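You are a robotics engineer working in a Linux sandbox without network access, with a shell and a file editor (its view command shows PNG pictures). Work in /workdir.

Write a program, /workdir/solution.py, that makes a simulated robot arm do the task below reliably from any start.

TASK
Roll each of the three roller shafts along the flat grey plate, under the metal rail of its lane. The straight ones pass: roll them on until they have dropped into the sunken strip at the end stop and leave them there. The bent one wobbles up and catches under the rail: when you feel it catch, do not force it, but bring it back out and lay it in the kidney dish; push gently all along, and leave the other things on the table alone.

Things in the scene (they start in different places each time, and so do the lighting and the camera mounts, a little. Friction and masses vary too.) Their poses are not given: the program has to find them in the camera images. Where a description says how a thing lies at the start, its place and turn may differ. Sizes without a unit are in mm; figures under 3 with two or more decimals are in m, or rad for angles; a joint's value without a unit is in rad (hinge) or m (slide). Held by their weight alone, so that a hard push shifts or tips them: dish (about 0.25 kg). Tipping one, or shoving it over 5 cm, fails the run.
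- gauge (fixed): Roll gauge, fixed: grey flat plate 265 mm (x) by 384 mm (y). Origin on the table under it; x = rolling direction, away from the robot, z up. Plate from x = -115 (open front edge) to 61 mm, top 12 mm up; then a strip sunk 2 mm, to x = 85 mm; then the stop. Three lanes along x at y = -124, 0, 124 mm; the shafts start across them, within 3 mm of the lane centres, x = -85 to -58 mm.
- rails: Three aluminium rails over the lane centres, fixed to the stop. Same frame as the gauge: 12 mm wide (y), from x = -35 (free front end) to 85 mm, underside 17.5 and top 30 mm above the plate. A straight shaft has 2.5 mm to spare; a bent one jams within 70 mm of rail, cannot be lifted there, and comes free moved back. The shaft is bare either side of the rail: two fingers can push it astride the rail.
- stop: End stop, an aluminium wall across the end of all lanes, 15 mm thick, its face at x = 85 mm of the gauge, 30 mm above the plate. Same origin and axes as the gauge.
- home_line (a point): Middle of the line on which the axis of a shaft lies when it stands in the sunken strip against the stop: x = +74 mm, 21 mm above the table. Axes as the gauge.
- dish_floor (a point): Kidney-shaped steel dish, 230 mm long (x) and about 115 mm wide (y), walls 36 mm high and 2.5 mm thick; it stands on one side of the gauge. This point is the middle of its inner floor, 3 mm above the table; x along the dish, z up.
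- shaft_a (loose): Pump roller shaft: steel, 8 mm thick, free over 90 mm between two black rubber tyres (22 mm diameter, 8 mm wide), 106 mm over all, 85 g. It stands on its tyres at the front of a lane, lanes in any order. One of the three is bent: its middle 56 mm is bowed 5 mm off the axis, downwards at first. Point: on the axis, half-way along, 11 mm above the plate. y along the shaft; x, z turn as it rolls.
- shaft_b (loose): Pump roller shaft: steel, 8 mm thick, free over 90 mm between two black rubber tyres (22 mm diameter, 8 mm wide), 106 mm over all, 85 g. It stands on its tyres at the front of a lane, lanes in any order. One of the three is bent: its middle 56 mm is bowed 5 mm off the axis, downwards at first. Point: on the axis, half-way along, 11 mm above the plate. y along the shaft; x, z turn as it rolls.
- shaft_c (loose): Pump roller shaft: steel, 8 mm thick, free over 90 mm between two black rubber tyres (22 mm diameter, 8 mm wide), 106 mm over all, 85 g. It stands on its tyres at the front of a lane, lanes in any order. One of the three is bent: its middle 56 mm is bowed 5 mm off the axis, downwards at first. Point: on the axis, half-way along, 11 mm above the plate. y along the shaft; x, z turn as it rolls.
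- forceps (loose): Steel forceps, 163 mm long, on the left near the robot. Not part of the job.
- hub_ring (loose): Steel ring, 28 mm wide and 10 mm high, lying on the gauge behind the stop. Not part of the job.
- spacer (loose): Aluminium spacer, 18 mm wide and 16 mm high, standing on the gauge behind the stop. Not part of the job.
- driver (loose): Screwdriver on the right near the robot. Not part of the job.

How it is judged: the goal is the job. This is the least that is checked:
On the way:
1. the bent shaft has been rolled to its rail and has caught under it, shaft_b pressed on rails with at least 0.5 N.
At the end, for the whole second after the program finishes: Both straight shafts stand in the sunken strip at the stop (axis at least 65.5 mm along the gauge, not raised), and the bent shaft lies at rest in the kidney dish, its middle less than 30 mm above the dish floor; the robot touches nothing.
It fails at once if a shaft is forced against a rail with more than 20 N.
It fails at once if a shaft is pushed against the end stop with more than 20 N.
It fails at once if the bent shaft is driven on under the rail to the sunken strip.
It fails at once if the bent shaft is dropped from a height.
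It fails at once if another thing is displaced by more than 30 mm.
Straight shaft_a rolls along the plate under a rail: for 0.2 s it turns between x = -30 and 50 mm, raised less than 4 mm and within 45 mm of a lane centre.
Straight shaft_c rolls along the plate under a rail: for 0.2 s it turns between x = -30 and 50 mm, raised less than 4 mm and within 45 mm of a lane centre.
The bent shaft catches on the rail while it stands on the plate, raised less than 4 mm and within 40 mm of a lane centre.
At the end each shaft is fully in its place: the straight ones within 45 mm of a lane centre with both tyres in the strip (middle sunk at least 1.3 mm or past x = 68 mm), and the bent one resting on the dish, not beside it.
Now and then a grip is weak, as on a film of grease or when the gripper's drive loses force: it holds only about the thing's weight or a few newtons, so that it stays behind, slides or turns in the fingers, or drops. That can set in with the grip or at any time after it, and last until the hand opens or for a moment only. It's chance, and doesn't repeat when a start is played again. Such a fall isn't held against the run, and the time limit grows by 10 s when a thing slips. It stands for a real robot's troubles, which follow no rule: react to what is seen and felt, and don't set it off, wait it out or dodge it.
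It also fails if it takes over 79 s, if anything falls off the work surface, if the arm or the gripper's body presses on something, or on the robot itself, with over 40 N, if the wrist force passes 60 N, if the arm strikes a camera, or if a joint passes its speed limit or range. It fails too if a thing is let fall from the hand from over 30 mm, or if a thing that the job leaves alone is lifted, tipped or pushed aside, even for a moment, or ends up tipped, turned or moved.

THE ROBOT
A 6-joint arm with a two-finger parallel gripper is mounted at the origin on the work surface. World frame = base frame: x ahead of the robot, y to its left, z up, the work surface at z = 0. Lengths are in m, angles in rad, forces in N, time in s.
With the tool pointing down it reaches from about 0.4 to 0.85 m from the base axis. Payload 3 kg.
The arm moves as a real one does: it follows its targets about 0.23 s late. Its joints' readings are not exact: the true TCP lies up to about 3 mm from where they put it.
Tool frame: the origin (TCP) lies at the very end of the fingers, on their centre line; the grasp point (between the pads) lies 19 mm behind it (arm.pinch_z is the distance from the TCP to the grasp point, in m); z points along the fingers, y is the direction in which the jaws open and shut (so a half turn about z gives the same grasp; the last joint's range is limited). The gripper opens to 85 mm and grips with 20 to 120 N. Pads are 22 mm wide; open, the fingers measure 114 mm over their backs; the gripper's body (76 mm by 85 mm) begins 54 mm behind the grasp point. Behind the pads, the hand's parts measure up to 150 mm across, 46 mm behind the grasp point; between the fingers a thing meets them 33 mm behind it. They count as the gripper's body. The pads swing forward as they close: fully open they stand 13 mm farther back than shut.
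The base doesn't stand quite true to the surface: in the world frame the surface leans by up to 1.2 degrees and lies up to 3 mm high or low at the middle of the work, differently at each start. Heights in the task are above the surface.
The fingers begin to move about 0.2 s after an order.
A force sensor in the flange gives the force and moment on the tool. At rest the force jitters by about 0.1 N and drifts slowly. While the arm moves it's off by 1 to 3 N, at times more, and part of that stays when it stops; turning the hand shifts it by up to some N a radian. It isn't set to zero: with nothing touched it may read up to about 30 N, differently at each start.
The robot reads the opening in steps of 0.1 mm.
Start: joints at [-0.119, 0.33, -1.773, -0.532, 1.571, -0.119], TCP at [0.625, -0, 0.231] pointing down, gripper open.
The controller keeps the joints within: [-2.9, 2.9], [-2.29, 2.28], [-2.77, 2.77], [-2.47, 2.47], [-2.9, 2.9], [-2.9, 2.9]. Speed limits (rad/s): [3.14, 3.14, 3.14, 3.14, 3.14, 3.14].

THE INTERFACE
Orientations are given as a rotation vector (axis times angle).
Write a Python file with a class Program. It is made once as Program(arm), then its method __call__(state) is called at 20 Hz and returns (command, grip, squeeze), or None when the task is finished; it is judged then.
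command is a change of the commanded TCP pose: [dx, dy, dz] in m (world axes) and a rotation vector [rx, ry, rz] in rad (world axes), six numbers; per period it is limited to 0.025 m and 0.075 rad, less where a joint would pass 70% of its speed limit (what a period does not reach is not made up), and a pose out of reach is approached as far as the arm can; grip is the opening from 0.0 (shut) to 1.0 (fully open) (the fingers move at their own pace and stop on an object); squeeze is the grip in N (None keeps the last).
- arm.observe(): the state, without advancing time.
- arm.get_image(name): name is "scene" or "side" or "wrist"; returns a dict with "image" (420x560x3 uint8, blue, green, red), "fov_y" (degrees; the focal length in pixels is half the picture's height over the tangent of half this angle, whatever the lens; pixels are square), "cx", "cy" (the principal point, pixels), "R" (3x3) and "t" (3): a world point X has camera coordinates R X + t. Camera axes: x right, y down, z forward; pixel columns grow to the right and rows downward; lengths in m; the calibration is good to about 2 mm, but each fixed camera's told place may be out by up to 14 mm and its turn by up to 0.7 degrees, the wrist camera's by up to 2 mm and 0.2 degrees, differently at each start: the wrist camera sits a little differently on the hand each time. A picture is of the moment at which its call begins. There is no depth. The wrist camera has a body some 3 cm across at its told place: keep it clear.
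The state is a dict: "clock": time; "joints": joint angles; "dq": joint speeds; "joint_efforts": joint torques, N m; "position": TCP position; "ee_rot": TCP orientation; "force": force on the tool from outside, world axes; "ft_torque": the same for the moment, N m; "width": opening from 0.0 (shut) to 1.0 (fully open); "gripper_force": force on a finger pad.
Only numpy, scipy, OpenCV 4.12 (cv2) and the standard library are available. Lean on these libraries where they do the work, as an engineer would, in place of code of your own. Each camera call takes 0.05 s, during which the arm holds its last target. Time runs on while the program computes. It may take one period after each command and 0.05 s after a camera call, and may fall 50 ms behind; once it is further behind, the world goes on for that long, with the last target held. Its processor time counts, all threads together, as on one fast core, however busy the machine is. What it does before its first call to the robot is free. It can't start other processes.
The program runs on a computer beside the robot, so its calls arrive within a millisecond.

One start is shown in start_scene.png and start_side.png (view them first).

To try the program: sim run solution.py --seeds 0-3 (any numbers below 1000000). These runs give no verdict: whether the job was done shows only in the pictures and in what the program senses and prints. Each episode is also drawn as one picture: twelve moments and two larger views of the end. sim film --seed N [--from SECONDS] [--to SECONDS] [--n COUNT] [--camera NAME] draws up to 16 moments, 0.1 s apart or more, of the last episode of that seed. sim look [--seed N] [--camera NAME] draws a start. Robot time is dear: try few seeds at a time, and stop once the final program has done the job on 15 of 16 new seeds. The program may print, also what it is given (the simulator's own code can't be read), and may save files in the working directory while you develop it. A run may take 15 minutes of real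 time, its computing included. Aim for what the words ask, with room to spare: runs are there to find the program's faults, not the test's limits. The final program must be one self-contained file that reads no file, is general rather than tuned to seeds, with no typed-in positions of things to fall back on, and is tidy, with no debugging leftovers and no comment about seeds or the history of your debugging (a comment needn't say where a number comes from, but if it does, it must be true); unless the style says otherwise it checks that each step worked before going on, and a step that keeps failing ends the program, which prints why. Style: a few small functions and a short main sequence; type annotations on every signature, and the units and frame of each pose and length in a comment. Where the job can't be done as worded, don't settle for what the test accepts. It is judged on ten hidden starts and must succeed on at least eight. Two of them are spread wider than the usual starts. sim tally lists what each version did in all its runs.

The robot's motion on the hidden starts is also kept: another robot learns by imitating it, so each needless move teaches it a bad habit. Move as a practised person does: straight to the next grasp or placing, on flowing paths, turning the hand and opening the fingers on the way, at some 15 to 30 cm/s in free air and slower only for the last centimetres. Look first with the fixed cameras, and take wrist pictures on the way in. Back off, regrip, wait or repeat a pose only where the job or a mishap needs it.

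View /workdir/start_scene.png

View /workdir/start_side.png

```bash
cd /workdir; ls -la; sim --help; sim run --help; sim look --help; sim film --help; nproc; python3 -V
```

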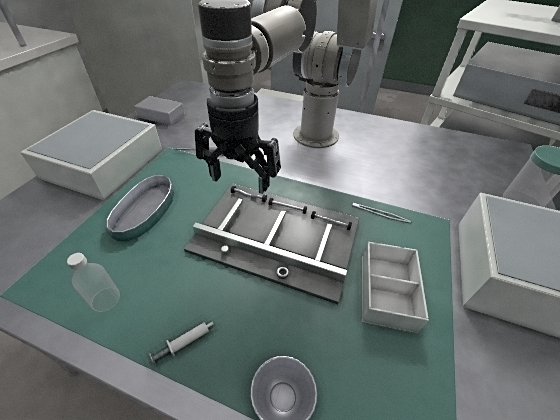

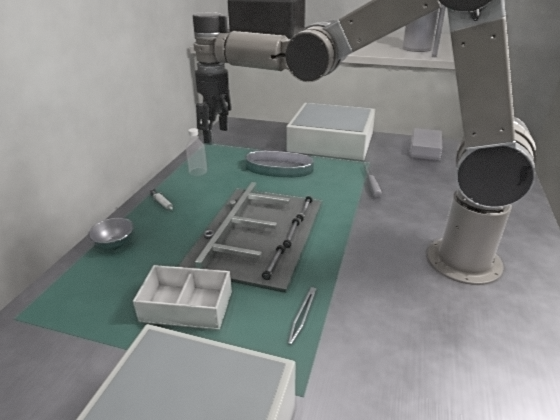

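```text
total 624
drwxr-xr-x  3 agent agent   4096 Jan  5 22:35 .
drwxr-xr-x 23 root  root    4096 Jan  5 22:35 ..
drwxr-xr-x  2 agent agent   4096 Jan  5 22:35 pics
-rw-r--r--  1 agent agent 339279 Jan  1  1970 start_scene.png
-rw-r--r--  1 agent agent 282953 Jan  1  1970 start_side.png
usage: sim [-h] {run,look,film,tally} ...

positional arguments:
  {run,look,film,tally}

options:
  -h, --help            show this help message and exit
usage: sim run [-h] [--seeds SEEDS] [--film] program

positional arguments:
  program

options:
  -h, --help     show this help message and exit
  --seeds SEEDS
  --film
usage: sim look [-h] [--seed SEED] [--camera CAMERA]

options:
  -h, --help       show this help message and exit
  --seed SEED
  --camera CAMERA
usage: sim film [-h] [--seed SEED] [--from START] [--to STOP] [--n N]
                [--camera CAMERA]

options:
  -h, --help       show this help message and exit
  --seed SEED
  --from START
  --to STOP
  --n N
  --camera CAMERA
4
Python 3.13.15
```

```bash
cd /workdir; sim look --seed 1 --camera wrist; sim look --seed 2; sim look --seed 3 --camera scene; ls pics; sim tally; python3 -c "import matplotlib; print('mpl')"
```

```text
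picture: /workdir/pics/look_1.png
picture: /workdir/pics/look_2.png
picture: /workdir/pics/look_3.png
look_1.png
look_2.png
look_3.png
no runs yet
Traceback (most recent call last):
  File "<string>", line 1, in <module>
    import matplotlib; print('mpl')
    ^^^^^^^^^^^^^^^^^
ModuleNotFoundError: No module named 'matplotlib'
```

View /workdir/pics/look_1.png

View /workdir/pics/look_2.png

View /workdir/pics/look_3.png

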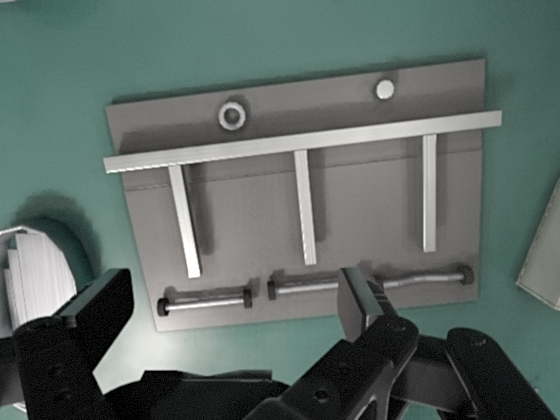

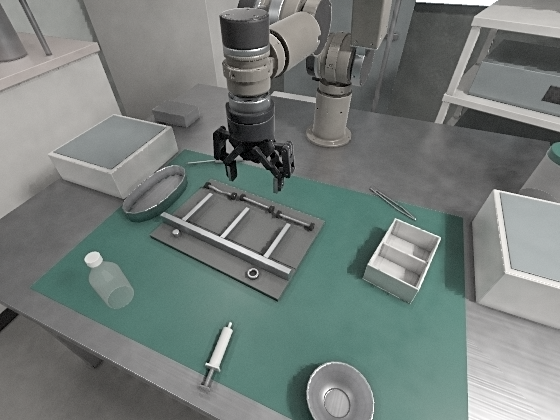

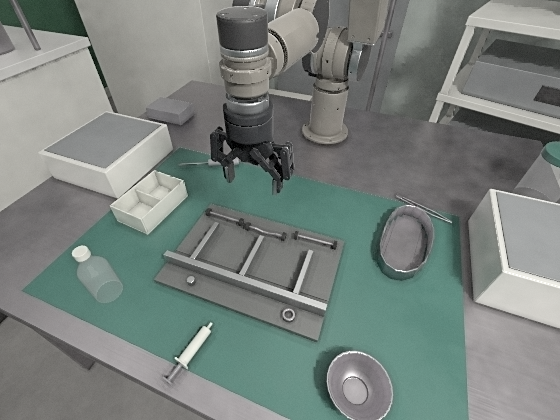

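```bash
cd /workdir; mkdir -p data; cat > grab.py <<'E'
import pickle, time, os, numpy as np
class Program:
    def __init__(s, arm): s.arm=arm
    def __call__(s, st):
        d={n:s.arm.get_image(n) for n in ("scene","side","wrist")}
        d['state']=st
        k=int(d['scene']['image'].astype(np.int64).sum())
        pickle.dump(d,open(f'data/s_{k}.pkl','wb'))
        print(k, s.arm.pinch_z, [a for a in dir(s.arm) if a[0]!='_'])
        np.set_printoptions(precision=4,suppress=True)
        print(st)
        for n in ("scene","side","wrist"):
            c=d[n]; print(n,{k:v for k,v in c.items() if k not in('image','R','t')}, -np.array(c['R']).T@c['t'])
        print(d['wrist']['R'])
        return None
E
time sim run grab.py --seeds 0-1; ls data pics
```

```text
seed 0: ran (1.45 s)
  peaks (forces smoothed over 0.04 s; joint_speed as a share of its limit): {'wrist_N': 0.03, 'joint_speed': 0.0}
  printed:
    83406957 0.0187 ['PlanningError', 'get_image', 'observe', 'pinch_z']
    {'clock': 0.0, 'joints': array([-0.1188,  0.3304, -1.7733, -0.5317,  1.5708, -0.119 ]), 'dq': array([ 0.0015, -0.0009, -0.0029, -0.0014, -0.0025,  0.    ]), 'joint_efforts': array([ -0.4201, -49.2534,  22.9962,  -5.654 ,  -0.0099,   0.0053]), 'position': array([0.6248, 0.0001, 0.2307]), 'ee_rot': array([-3.1414, -0.0003,  0.0018]), 'force': array([  4.3104,   7.6537, -12.7796]), 'ft_torque': array([ 0.1412, -0.1128, -0.0185]), 'gripper_force': 0.0, 'width': 0.9998126463700234}
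    scene {'fov_y': 69.57007073392882, 'cx': 270.48390107920596, 'cy': 207.56119946142772} [0.993  0.1971 0.6313]
    side {'fov_y': 52.42544434878326, 'cx': 277.1385573886247, 'cy': 206.60594132231662} [0.2024 0.8932 0.6685]
    wrist {'fov_y': 63.01194105731931, 'cx': 272.44720158656315, 'cy': 211.11230631724214} [ 0.6918 -0.0142  0.3733]
    [[-0.0003 -1.     -0.0011]
     [-0.9627  0.      0.2706]
     [-0.2706  0.0012 -0.9627]]
seed 1: ran (1.45 s)
  peaks (forces smoothed over 0.04 s; joint_speed as a share of its limit): {'wrist_N': 0.01, 'joint_speed': 0.0}
  printed:
    82833825 0.0187 ['PlanningError', 'get_image', 'observe', 'pinch_z']
    {'clock': 0.0, 'joints': array([-0.119 ,  0.3304, -1.7733, -0.5317,  1.5708, -0.119 ]), 'dq': array([-0.0003,  0.0004, -0.0023, -0.0003,  0.0029,  0.0024]), 'joint_efforts': array([ -0.0093, -48.7799,  23.1665,  -5.6654,   0.0181,   0.0123]), 'position': array([0.6248, 0.    , 0.2307]), 'ee_rot': array([-3.1414,  0.    ,  0.0019]), 'force': array([ 0.9654, -7.7463, -3.3075]), 'ft_torque': array([-0.0099,  0.0572, -0.1142]), 'gripper_force': 0.0, 'width': 0.9998126463700234}
    scene {'fov_y': 69.57007073392882, 'cx': 270.48390107920596, 'cy': 207.56119946142772} [1.0085 0.1857 0.5712]
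    side {'fov_y': 52.42544434878326, 'cx': 277.1385573886247, 'cy': 206.60594132231662} [0.2132 0.9148 0.6741]
    wrist {'fov_y': 63.01194105731931, 'cx': 272.44720158656315, 'cy': 211.11230631724214} [ 0.6918 -0.0143  0.3733]
    [[-0.0005 -1.     -0.0011]
     [-0.9627  0.0002  0.2706]
     [-0.2706  0.0012 -0.9627]]
2 run
data:
s_82833825.pkl
s_83406957.pkl

pics:
look_1.png
look_2.png
look_3.png

real	0m4.736s
user	0m0.038s
sys	0m0.005s
```

```bash
cd /workdir; mv data/s_83406957.pkl data/st0.pkl; mv data/s_82833825.pkl data/st1.pkl; for s in 2 3 4 5 6 7 8 9 10 11; do sim run grab.py --seeds $s | grep -E "^    (scene|side|wrist)"; mv data/s_*.pkl data/st$s.pkl; done
cat > mont.py <<'E'
import pickle,cv2,numpy as np
D=[pickle.load(open(f'data/st{i}.pkl','rb')) for i in range(12)]
for n in ("scene","side","wrist"):
    I=[d[n]['image'] for d in D]
    cv2.imwrite(f'pics/m_{n}.png',np.vstack([np.hstack(I[i:i+3]) for i in range(0,12,3)]))
E
python3 mont.py
```

View /workdir/pics/m_wrist.png

View /workdir/pics/m_scene.png

View /workdir/pics/m_side.png

```text
    scene {'fov_y': 69.57007073392882, 'cx': 270.48390107920596, 'cy': 207.56119946142772} [1.0074 0.2083 0.6087]
    side {'fov_y': 52.42544434878326, 'cx': 277.1385573886247, 'cy': 206.60594132231662} [0.198  0.9133 0.7055]
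    wrist {'fov_y': 63.01194105731931, 'cx': 272.44720158656315, 'cy': 211.11230631724214} [ 0.6918 -0.0142  0.3733]
    scene {'fov_y': 69.57007073392882, 'cx': 270.48390107920596, 'cy': 207.56119946142772} [0.9992 0.1996 0.6157]
    side {'fov_y': 52.42544434878326, 'cx': 277.1385573886247, 'cy': 206.60594132231662} [0.1685 0.9283 0.6573]
    wrist {'fov_y': 63.01194105731931, 'cx': 272.44720158656315, 'cy': 211.11230631724214} [ 0.6918 -0.0143  0.3733]
    scene {'fov_y': 69.57007073392882, 'cx': 270.48390107920596, 'cy': 207.56119946142772} [1.0152 0.2279 0.6084]
    side {'fov_y': 52.42544434878326, 'cx': 277.1385573886247, 'cy': 206.60594132231662} [0.2254 0.8866 0.6884]
    wrist {'fov_y': 63.01194105731931, 'cx': 272.44720158656315, 'cy': 211.11230631724214} [ 0.6918 -0.0144  0.3733]
    scene {'fov_y': 69.57007073392882, 'cx': 270.48390107920596, 'cy': 207.56119946142772} [1.0031 0.1865 0.6115]
    side {'fov_y': 52.42544434878326, 'cx': 277.1385573886247, 'cy': 206.60594132231662} [0.1809 0.8982 0.6959]
    wrist {'fov_y': 63.01194105731931, 'cx': 272.44720158656315, 'cy': 211.11230631724214} [ 0.6918 -0.0142  0.3733]
    scene {'fov_y': 69.57007073392882, 'cx': 270.48390107920596, 'cy': 207.56119946142772} [1.0051 0.2029 0.6134]
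    side {'fov_y': 52.42544434878326, 'cx': 277.1385573886247, 'cy': 206.60594132231662} [0.2088 0.9063 0.6845]
    wrist {'fov_y': 63.01194105731931, 'cx': 272.44720158656315, 'cy': 211.11230631724214} [ 0.6918 -0.0143  0.3733]
    scene {'fov_y': 69.57007073392882, 'cx': 270.48390107920596, 'cy': 207.56119946142772} [0.9794 0.184  0.5919]
    side {'fov_y': 52.42544434878326, 'cx': 277.1385573886247, 'cy': 206.60594132231662} [0.1754 0.8896 0.6943]
    wrist {'fov_y': 63.01194105731931, 'cx': 272.44720158656315, 'cy': 211.11230631724214} [ 0.6918 -0.0142  0.3733]
    scene {'fov_y': 69.57007073392882, 'cx': 270.48390107920596, 'cy': 207.56119946142772} [1.0347 0.2091 0.5772]
    side {'fov_y': 52.42544434878326, 'cx': 277.1385573886247, 'cy': 206.60594132231662} [0.2195 0.899  0.6998]
    wrist {'fov_y': 63.01194105731931, 'cx': 272.44720158656315, 'cy': 211.11230631724214} [ 0.6918 -0.0144  0.3733]
    scene {'fov_y': 69.57007073392882, 'cx': 270.48390107920596, 'cy': 207.56119946142772} [1.0033 0.2197 0.5858]
    side {'fov_y': 52.42544434878326, 'cx': 277.1385573886247, 'cy': 206.60594132231662} [0.2229 0.9245 0.6715]
    wrist {'fov_y': 63.01194105731931, 'cx': 272.44720158656315, 'cy': 211.11230631724214} [ 0.6918 -0.0144  0.3733]
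    scene {'fov_y': 69.57007073392882, 'cx': 270.48390107920596, 'cy': 207.56119946142772} [1.0041 0.2117 0.6045]
    side {'fov_y': 52.42544434878326, 'cx': 277.1385573886247, 'cy': 206.60594132231662} [0.2282 0.921  0.7119]
    wrist {'fov_y': 63.01194105731931, 'cx': 272.44720158656315, 'cy': 211.11230631724214} [ 0.6918 -0.0142  0.3733]
    scene {'fov_y': 69.57007073392882, 'cx': 270.48390107920596, 'cy': 207.56119946142772} [0.9813 0.2267 0.6051]
    side {'fov_y': 52.42544434878326, 'cx': 277.1385573886247, 'cy': 206.60594132231662} [0.2064 0.9024 0.6961]
    wrist {'fov_y': 63.01194105731931, 'cx': 272.44720158656315, 'cy': 211.11230631724214} [ 0.6918 -0.0144  0.3733]
```

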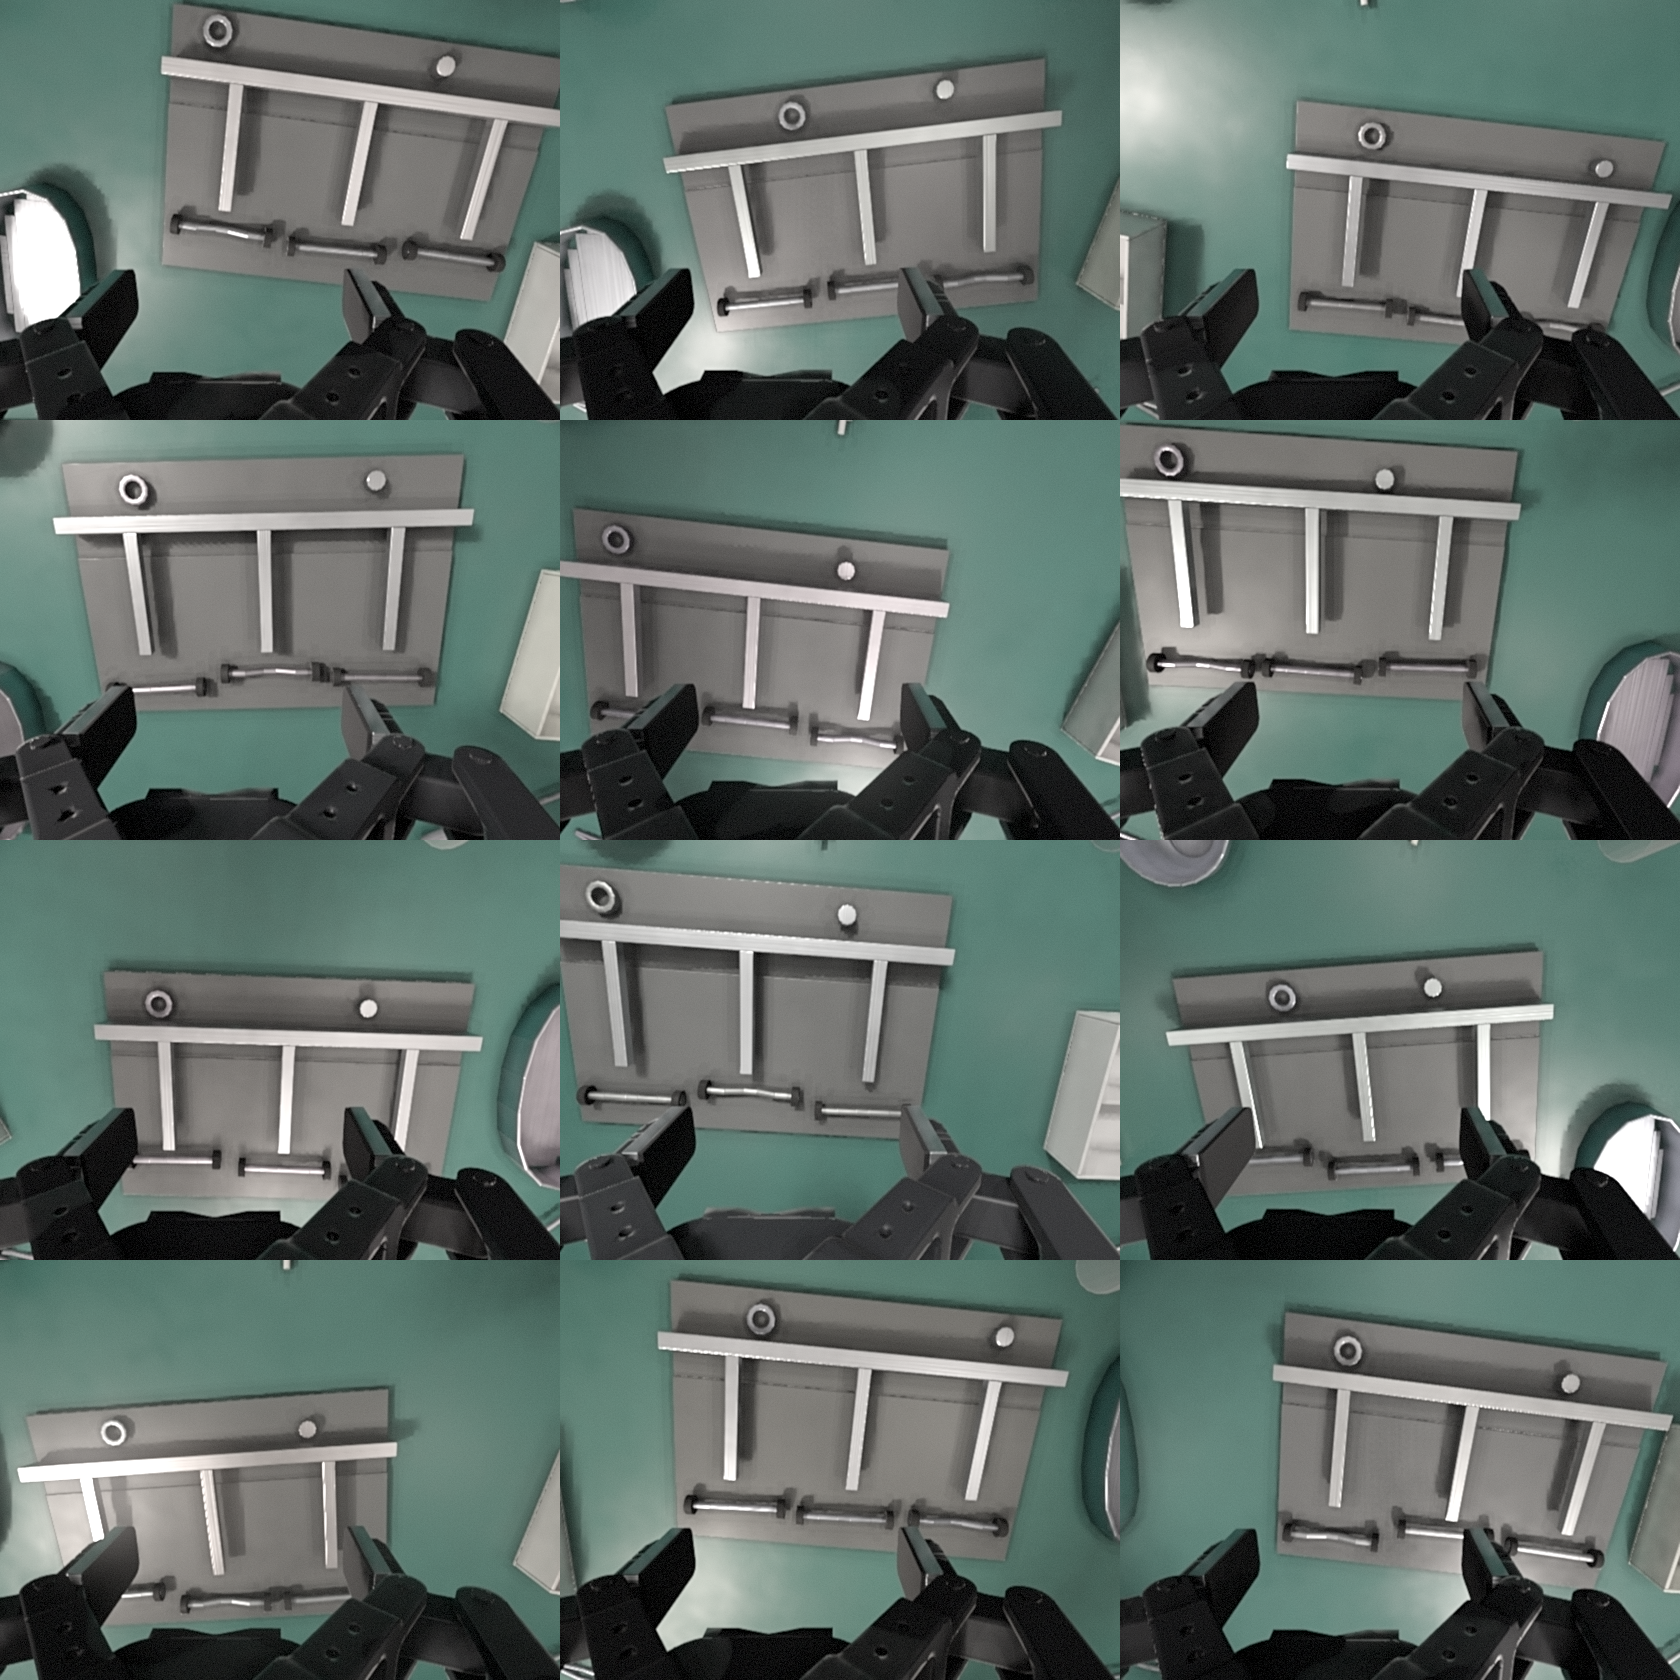

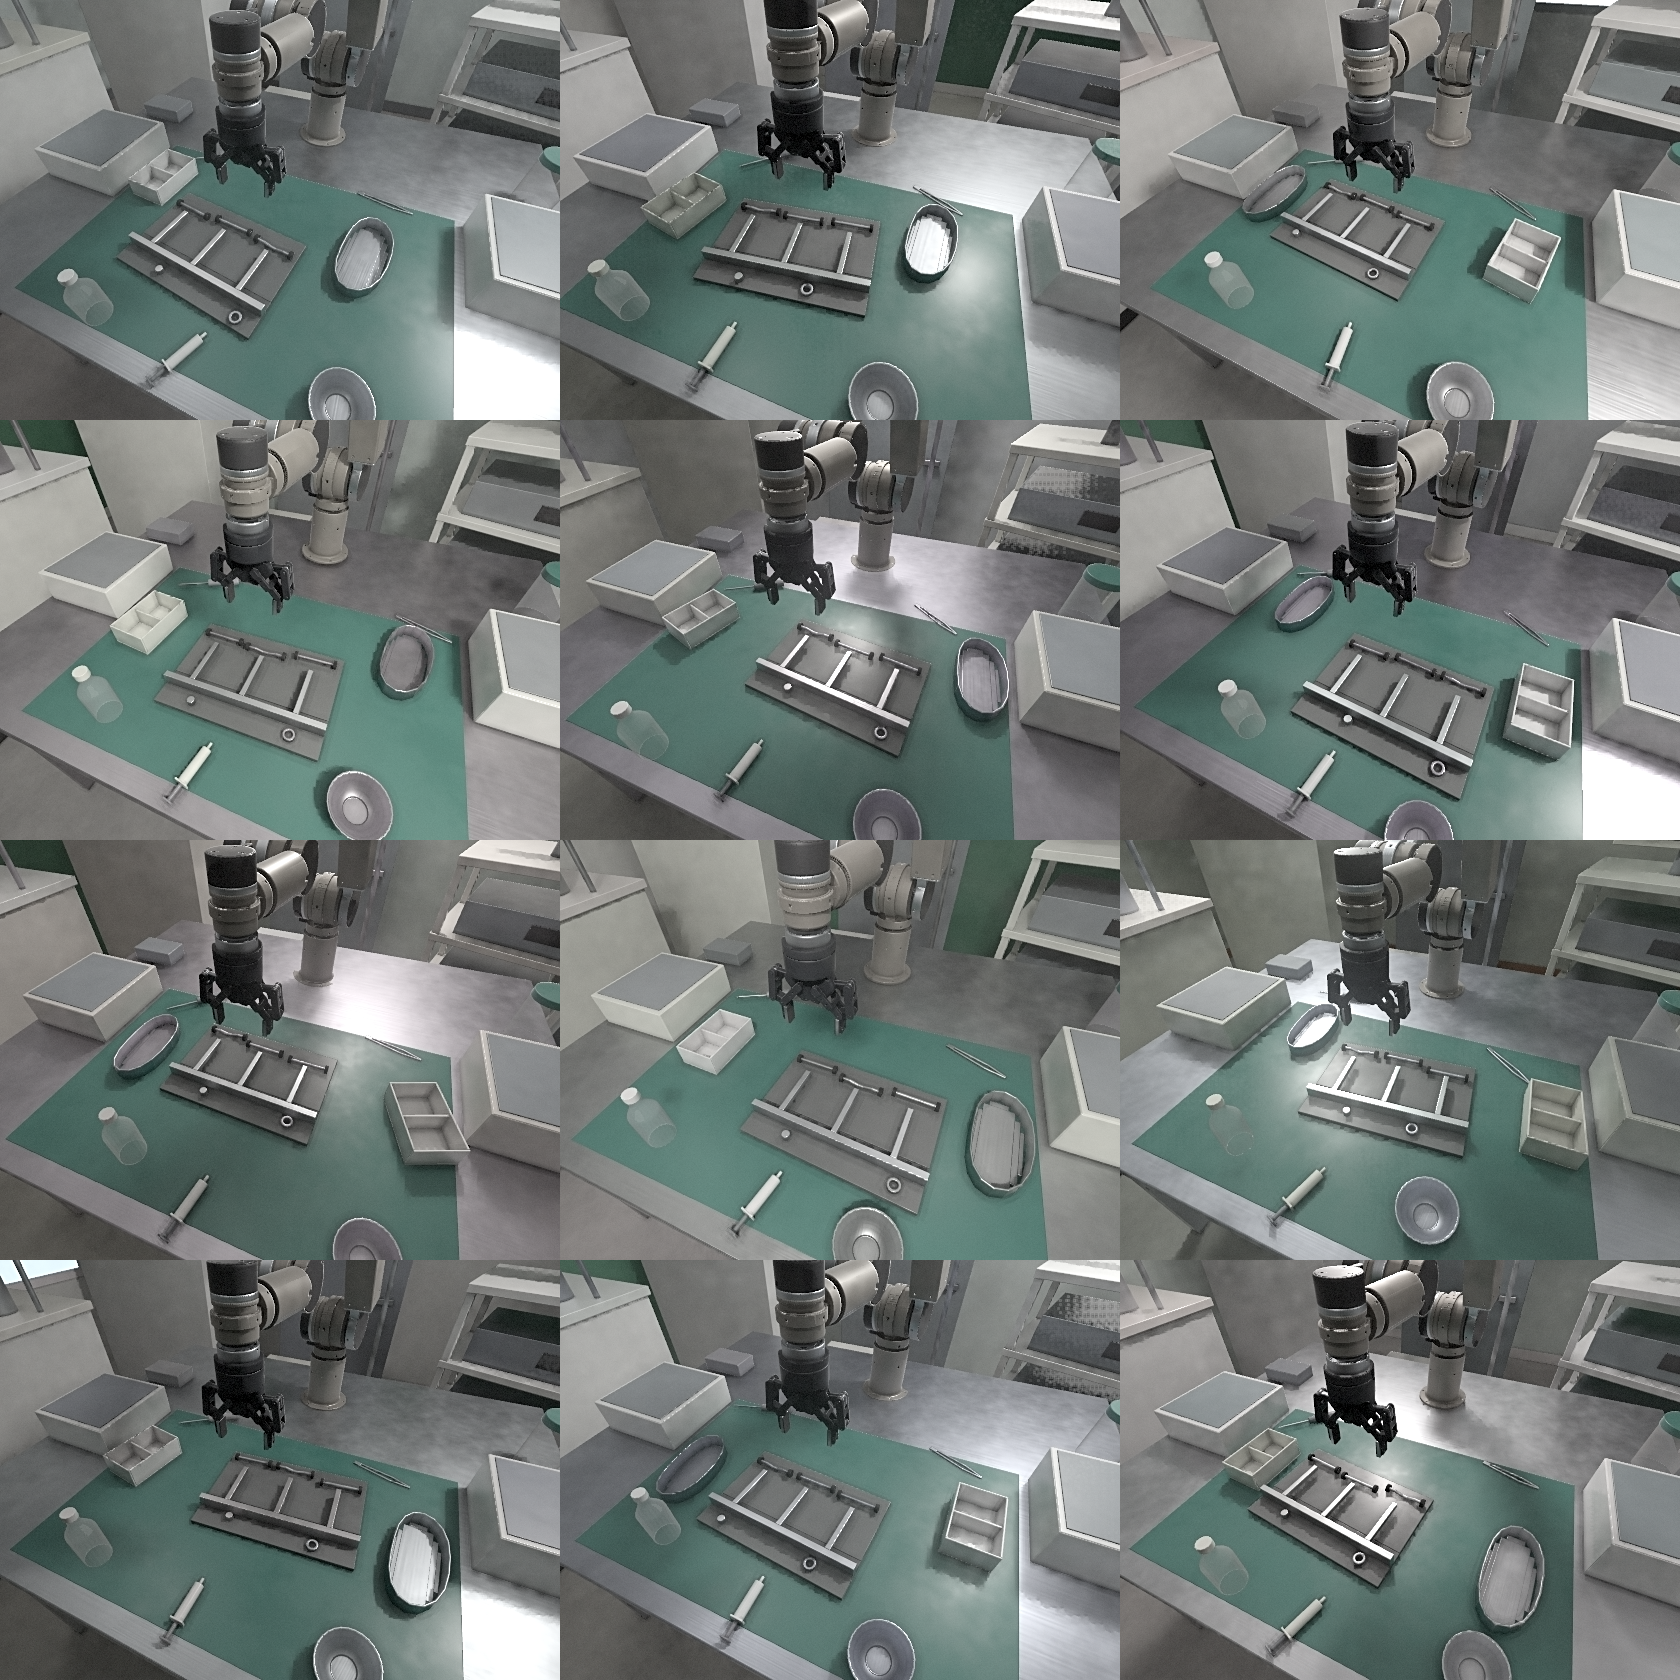

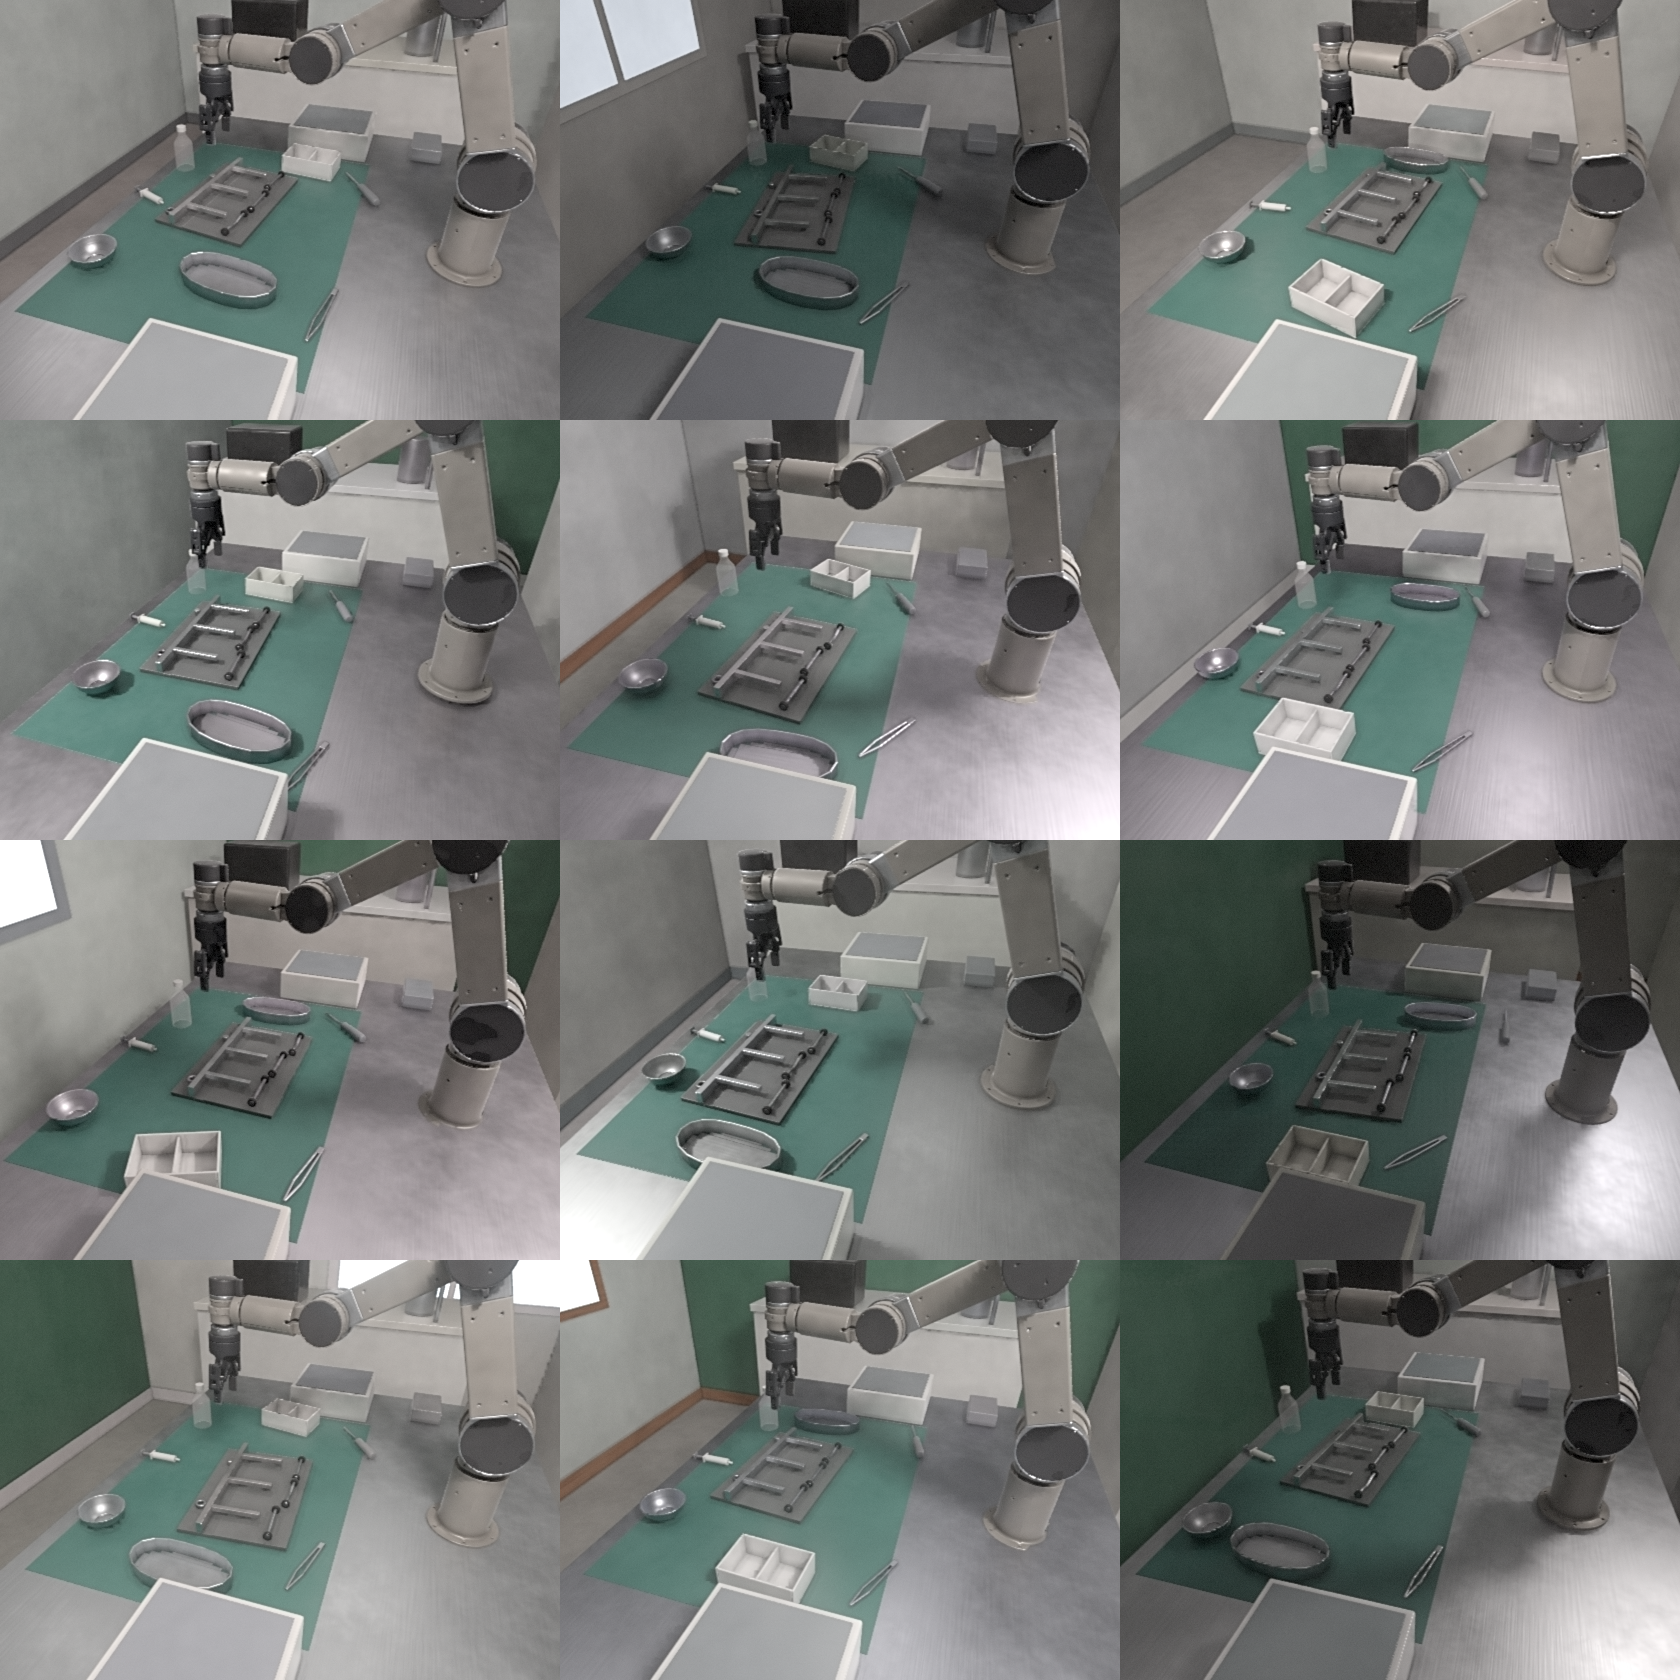

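```bash
cd /workdir; cat > vis.py <<'E'
import pickle,cv2,numpy as np,time
from scipy.spatial.transform import Rotation as Rot
from scipy.optimize import least_squares
from scipy.ndimage import map_coordinates
np.set_printoptions(precision=4,suppress=True,linewidth=160)
def proj(c,X,k=(0,0)):
    P=X@np.array(c['R']).T+c['t']; u=P[...,:2]/P[...,2:]
    r2=(u*u).sum(-1,keepdims=True); f=210/np.tan(np.radians(c['fov_y'])/2)
    return u*(1+k[0]*r2+k[1]*r2*r2)*f+[c['cx'],c['cy']]
def ortho(c,xs,ys,z,k=(0,0),T=None):
    X=np.stack(np.broadcast_arrays(xs[:,None],ys[None,:],z),-1)
    if T is not None: X=tw(T,X.reshape(-1,3)).reshape(X.shape)
    uv=proj(c,X,k).astype(np.float32)
    return cv2.remap(c['image'],uv,None,cv2.INTER_LINEAR)
def tw(p,X): return Rot.from_rotvec(p[3:6]).apply(X)+p[:3]
def coarse(c):
    s=.003;xs=np.arange(.3,.9,s);ys=np.arange(-.4,.4,s)
    g=ortho(c,xs,ys,.042).min(2).astype(np.float32)
    g=cv2.morphologyEx(g,cv2.MORPH_TOPHAT,np.ones((9,9)))
    best=(-1,)
    u,v=np.meshgrid(np.arange(-55,56)*s,np.arange(-75,76)*s,indexing='ij')
    for a in np.radians(np.arange(-24,25,1.5)):
        x=u*np.cos(a)+v*np.sin(a);y=-u*np.sin(a)+v*np.cos(a)
        t=((abs(x-.0925)<.0075)&(abs(y)<.192))|((abs(x-.025)<.06)&((abs(y)<.006)|(abs(abs(y)-.124)<.006)))
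        r=cv2.matchTemplate(g,t.astype(np.float32),cv2.TM_CCOEFF)
        _,m,_,l=cv2.minMaxLoc(r)
        if m>best[0]:best=(m,xs[l[1]+55],ys[l[0]+75],a)
    return np.array([best[1],best[2],0,0,0,best[3]])
def edges():
    E=[] # a,b,inward normal,kind
    for y in(-124,0,124):
        E+=[((-30,y-6,42),(80,y-6,42),(0,1,0),0),((-30,y+6,42),(80,y+6,42),(0,-1,0),0),((-35,y-3,42),(-35,y+3,42),(1,0,0),0)]
    E+=[((100,-188,42),(100,188,42),(-1,0,0),0),((85,-188,42),(85,188,42),(1,0,0),0),((88,192,42),(97,192,42),(0,-1,0),0),((88,-192,42),(97,-192,42),(0,1,0),0)]
    E+=[((-115,-188,12),(-115,188,12),(1,0,0),1),((150,-188,12),(150,188,12),(-1,0,0),1),((-110,192,12),(145,192,12),(0,-1,0),1),((-110,-192,12),(145,-192,12),(0,1,0),1)]
    return E
def draw(c,p,k,S=3):
    im=cv2.resize(c['image'],None,fx=S,fy=S,interpolation=cv2.INTER_CUBIC)
    for a,b,n,_ in edges():
        for q in proj(c,tw(p,np.linspace(a,b,20)/1000),k): cv2.circle(im,tuple(np.round((q+.5)*S-.5).astype(int).tolist()),1,(0,0,255),-1)
    return im
D=[pickle.load(open(f'data/st{i}.pkl','rb')) for i in range(12)]
if __name__=='__main__':
    for d in D:
        t=time.process_time();p=coarse(d['wrist']);print(p,coarse(d['scene']),time.process_time()-t)
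    cv2.imwrite('pics/a.png',draw(D[3]['wrist'],coarse(D[3]['wrist']),(0,0)))
E
python3 vis.py
```

View /workdir/pics/a.png

```text
[ 0.618  -0.094   0.      0.      0.     -0.1309] [ 0.612  -0.097   0.      0.      0.     -0.1309] 0.151208255
[ 0.576  -0.049   0.      0.      0.      0.1309] [ 0.591  -0.043   0.      0.      0.      0.1309] 0.13467249600000009
[ 0.537  -0.091   0.      0.      0.     -0.1047] [ 0.543  -0.076   0.      0.      0.     -0.0785] 0.13558824700000005
[ 0.612  -0.007   0.      0.      0.      0.0262] [ 0.618  -0.001   0.      0.      0.      0.0262] 0.12533506500000002
[ 0.549   0.071   0.      0.      0.     -0.1047] [ 0.54    0.071   0.      0.      0.     -0.1047] 0.12106247000000003
[ 0.63    0.065   0.      0.      0.     -0.0524] [ 0.633   0.065   0.      0.      0.     -0.0524] 0.11891672599999992
[ 0.519  -0.028   0.      0.      0.     -0.0262] [ 0.528  -0.025   0.      0.      0.     -0.0262] 0.11994659899999993
[ 0.612   0.074   0.      0.      0.     -0.0785] [ 0.603   0.08    0.      0.      0.     -0.0785] 0.12229290100000001
[0.534  0.014  0.     0.     0.     0.0785] [0.552  0.014  0.     0.     0.     0.0785] 0.12097118799999995
[0.516  0.047  0.     0.     0.     0.0785] [0.513  0.056  0.     0.     0.     0.0785] 0.11819641499999989
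[ 0.612  -0.037   0.      0.      0.     -0.0785] [ 0.618  -0.025   0.      0.      0.     -0.0785] 0.11956110800000008
[ 0.579  -0.079   0.      0.      0.     -0.1309] [ 0.579  -0.082   0.      0.      0.     -0.1309] 0.12090200000000006
```

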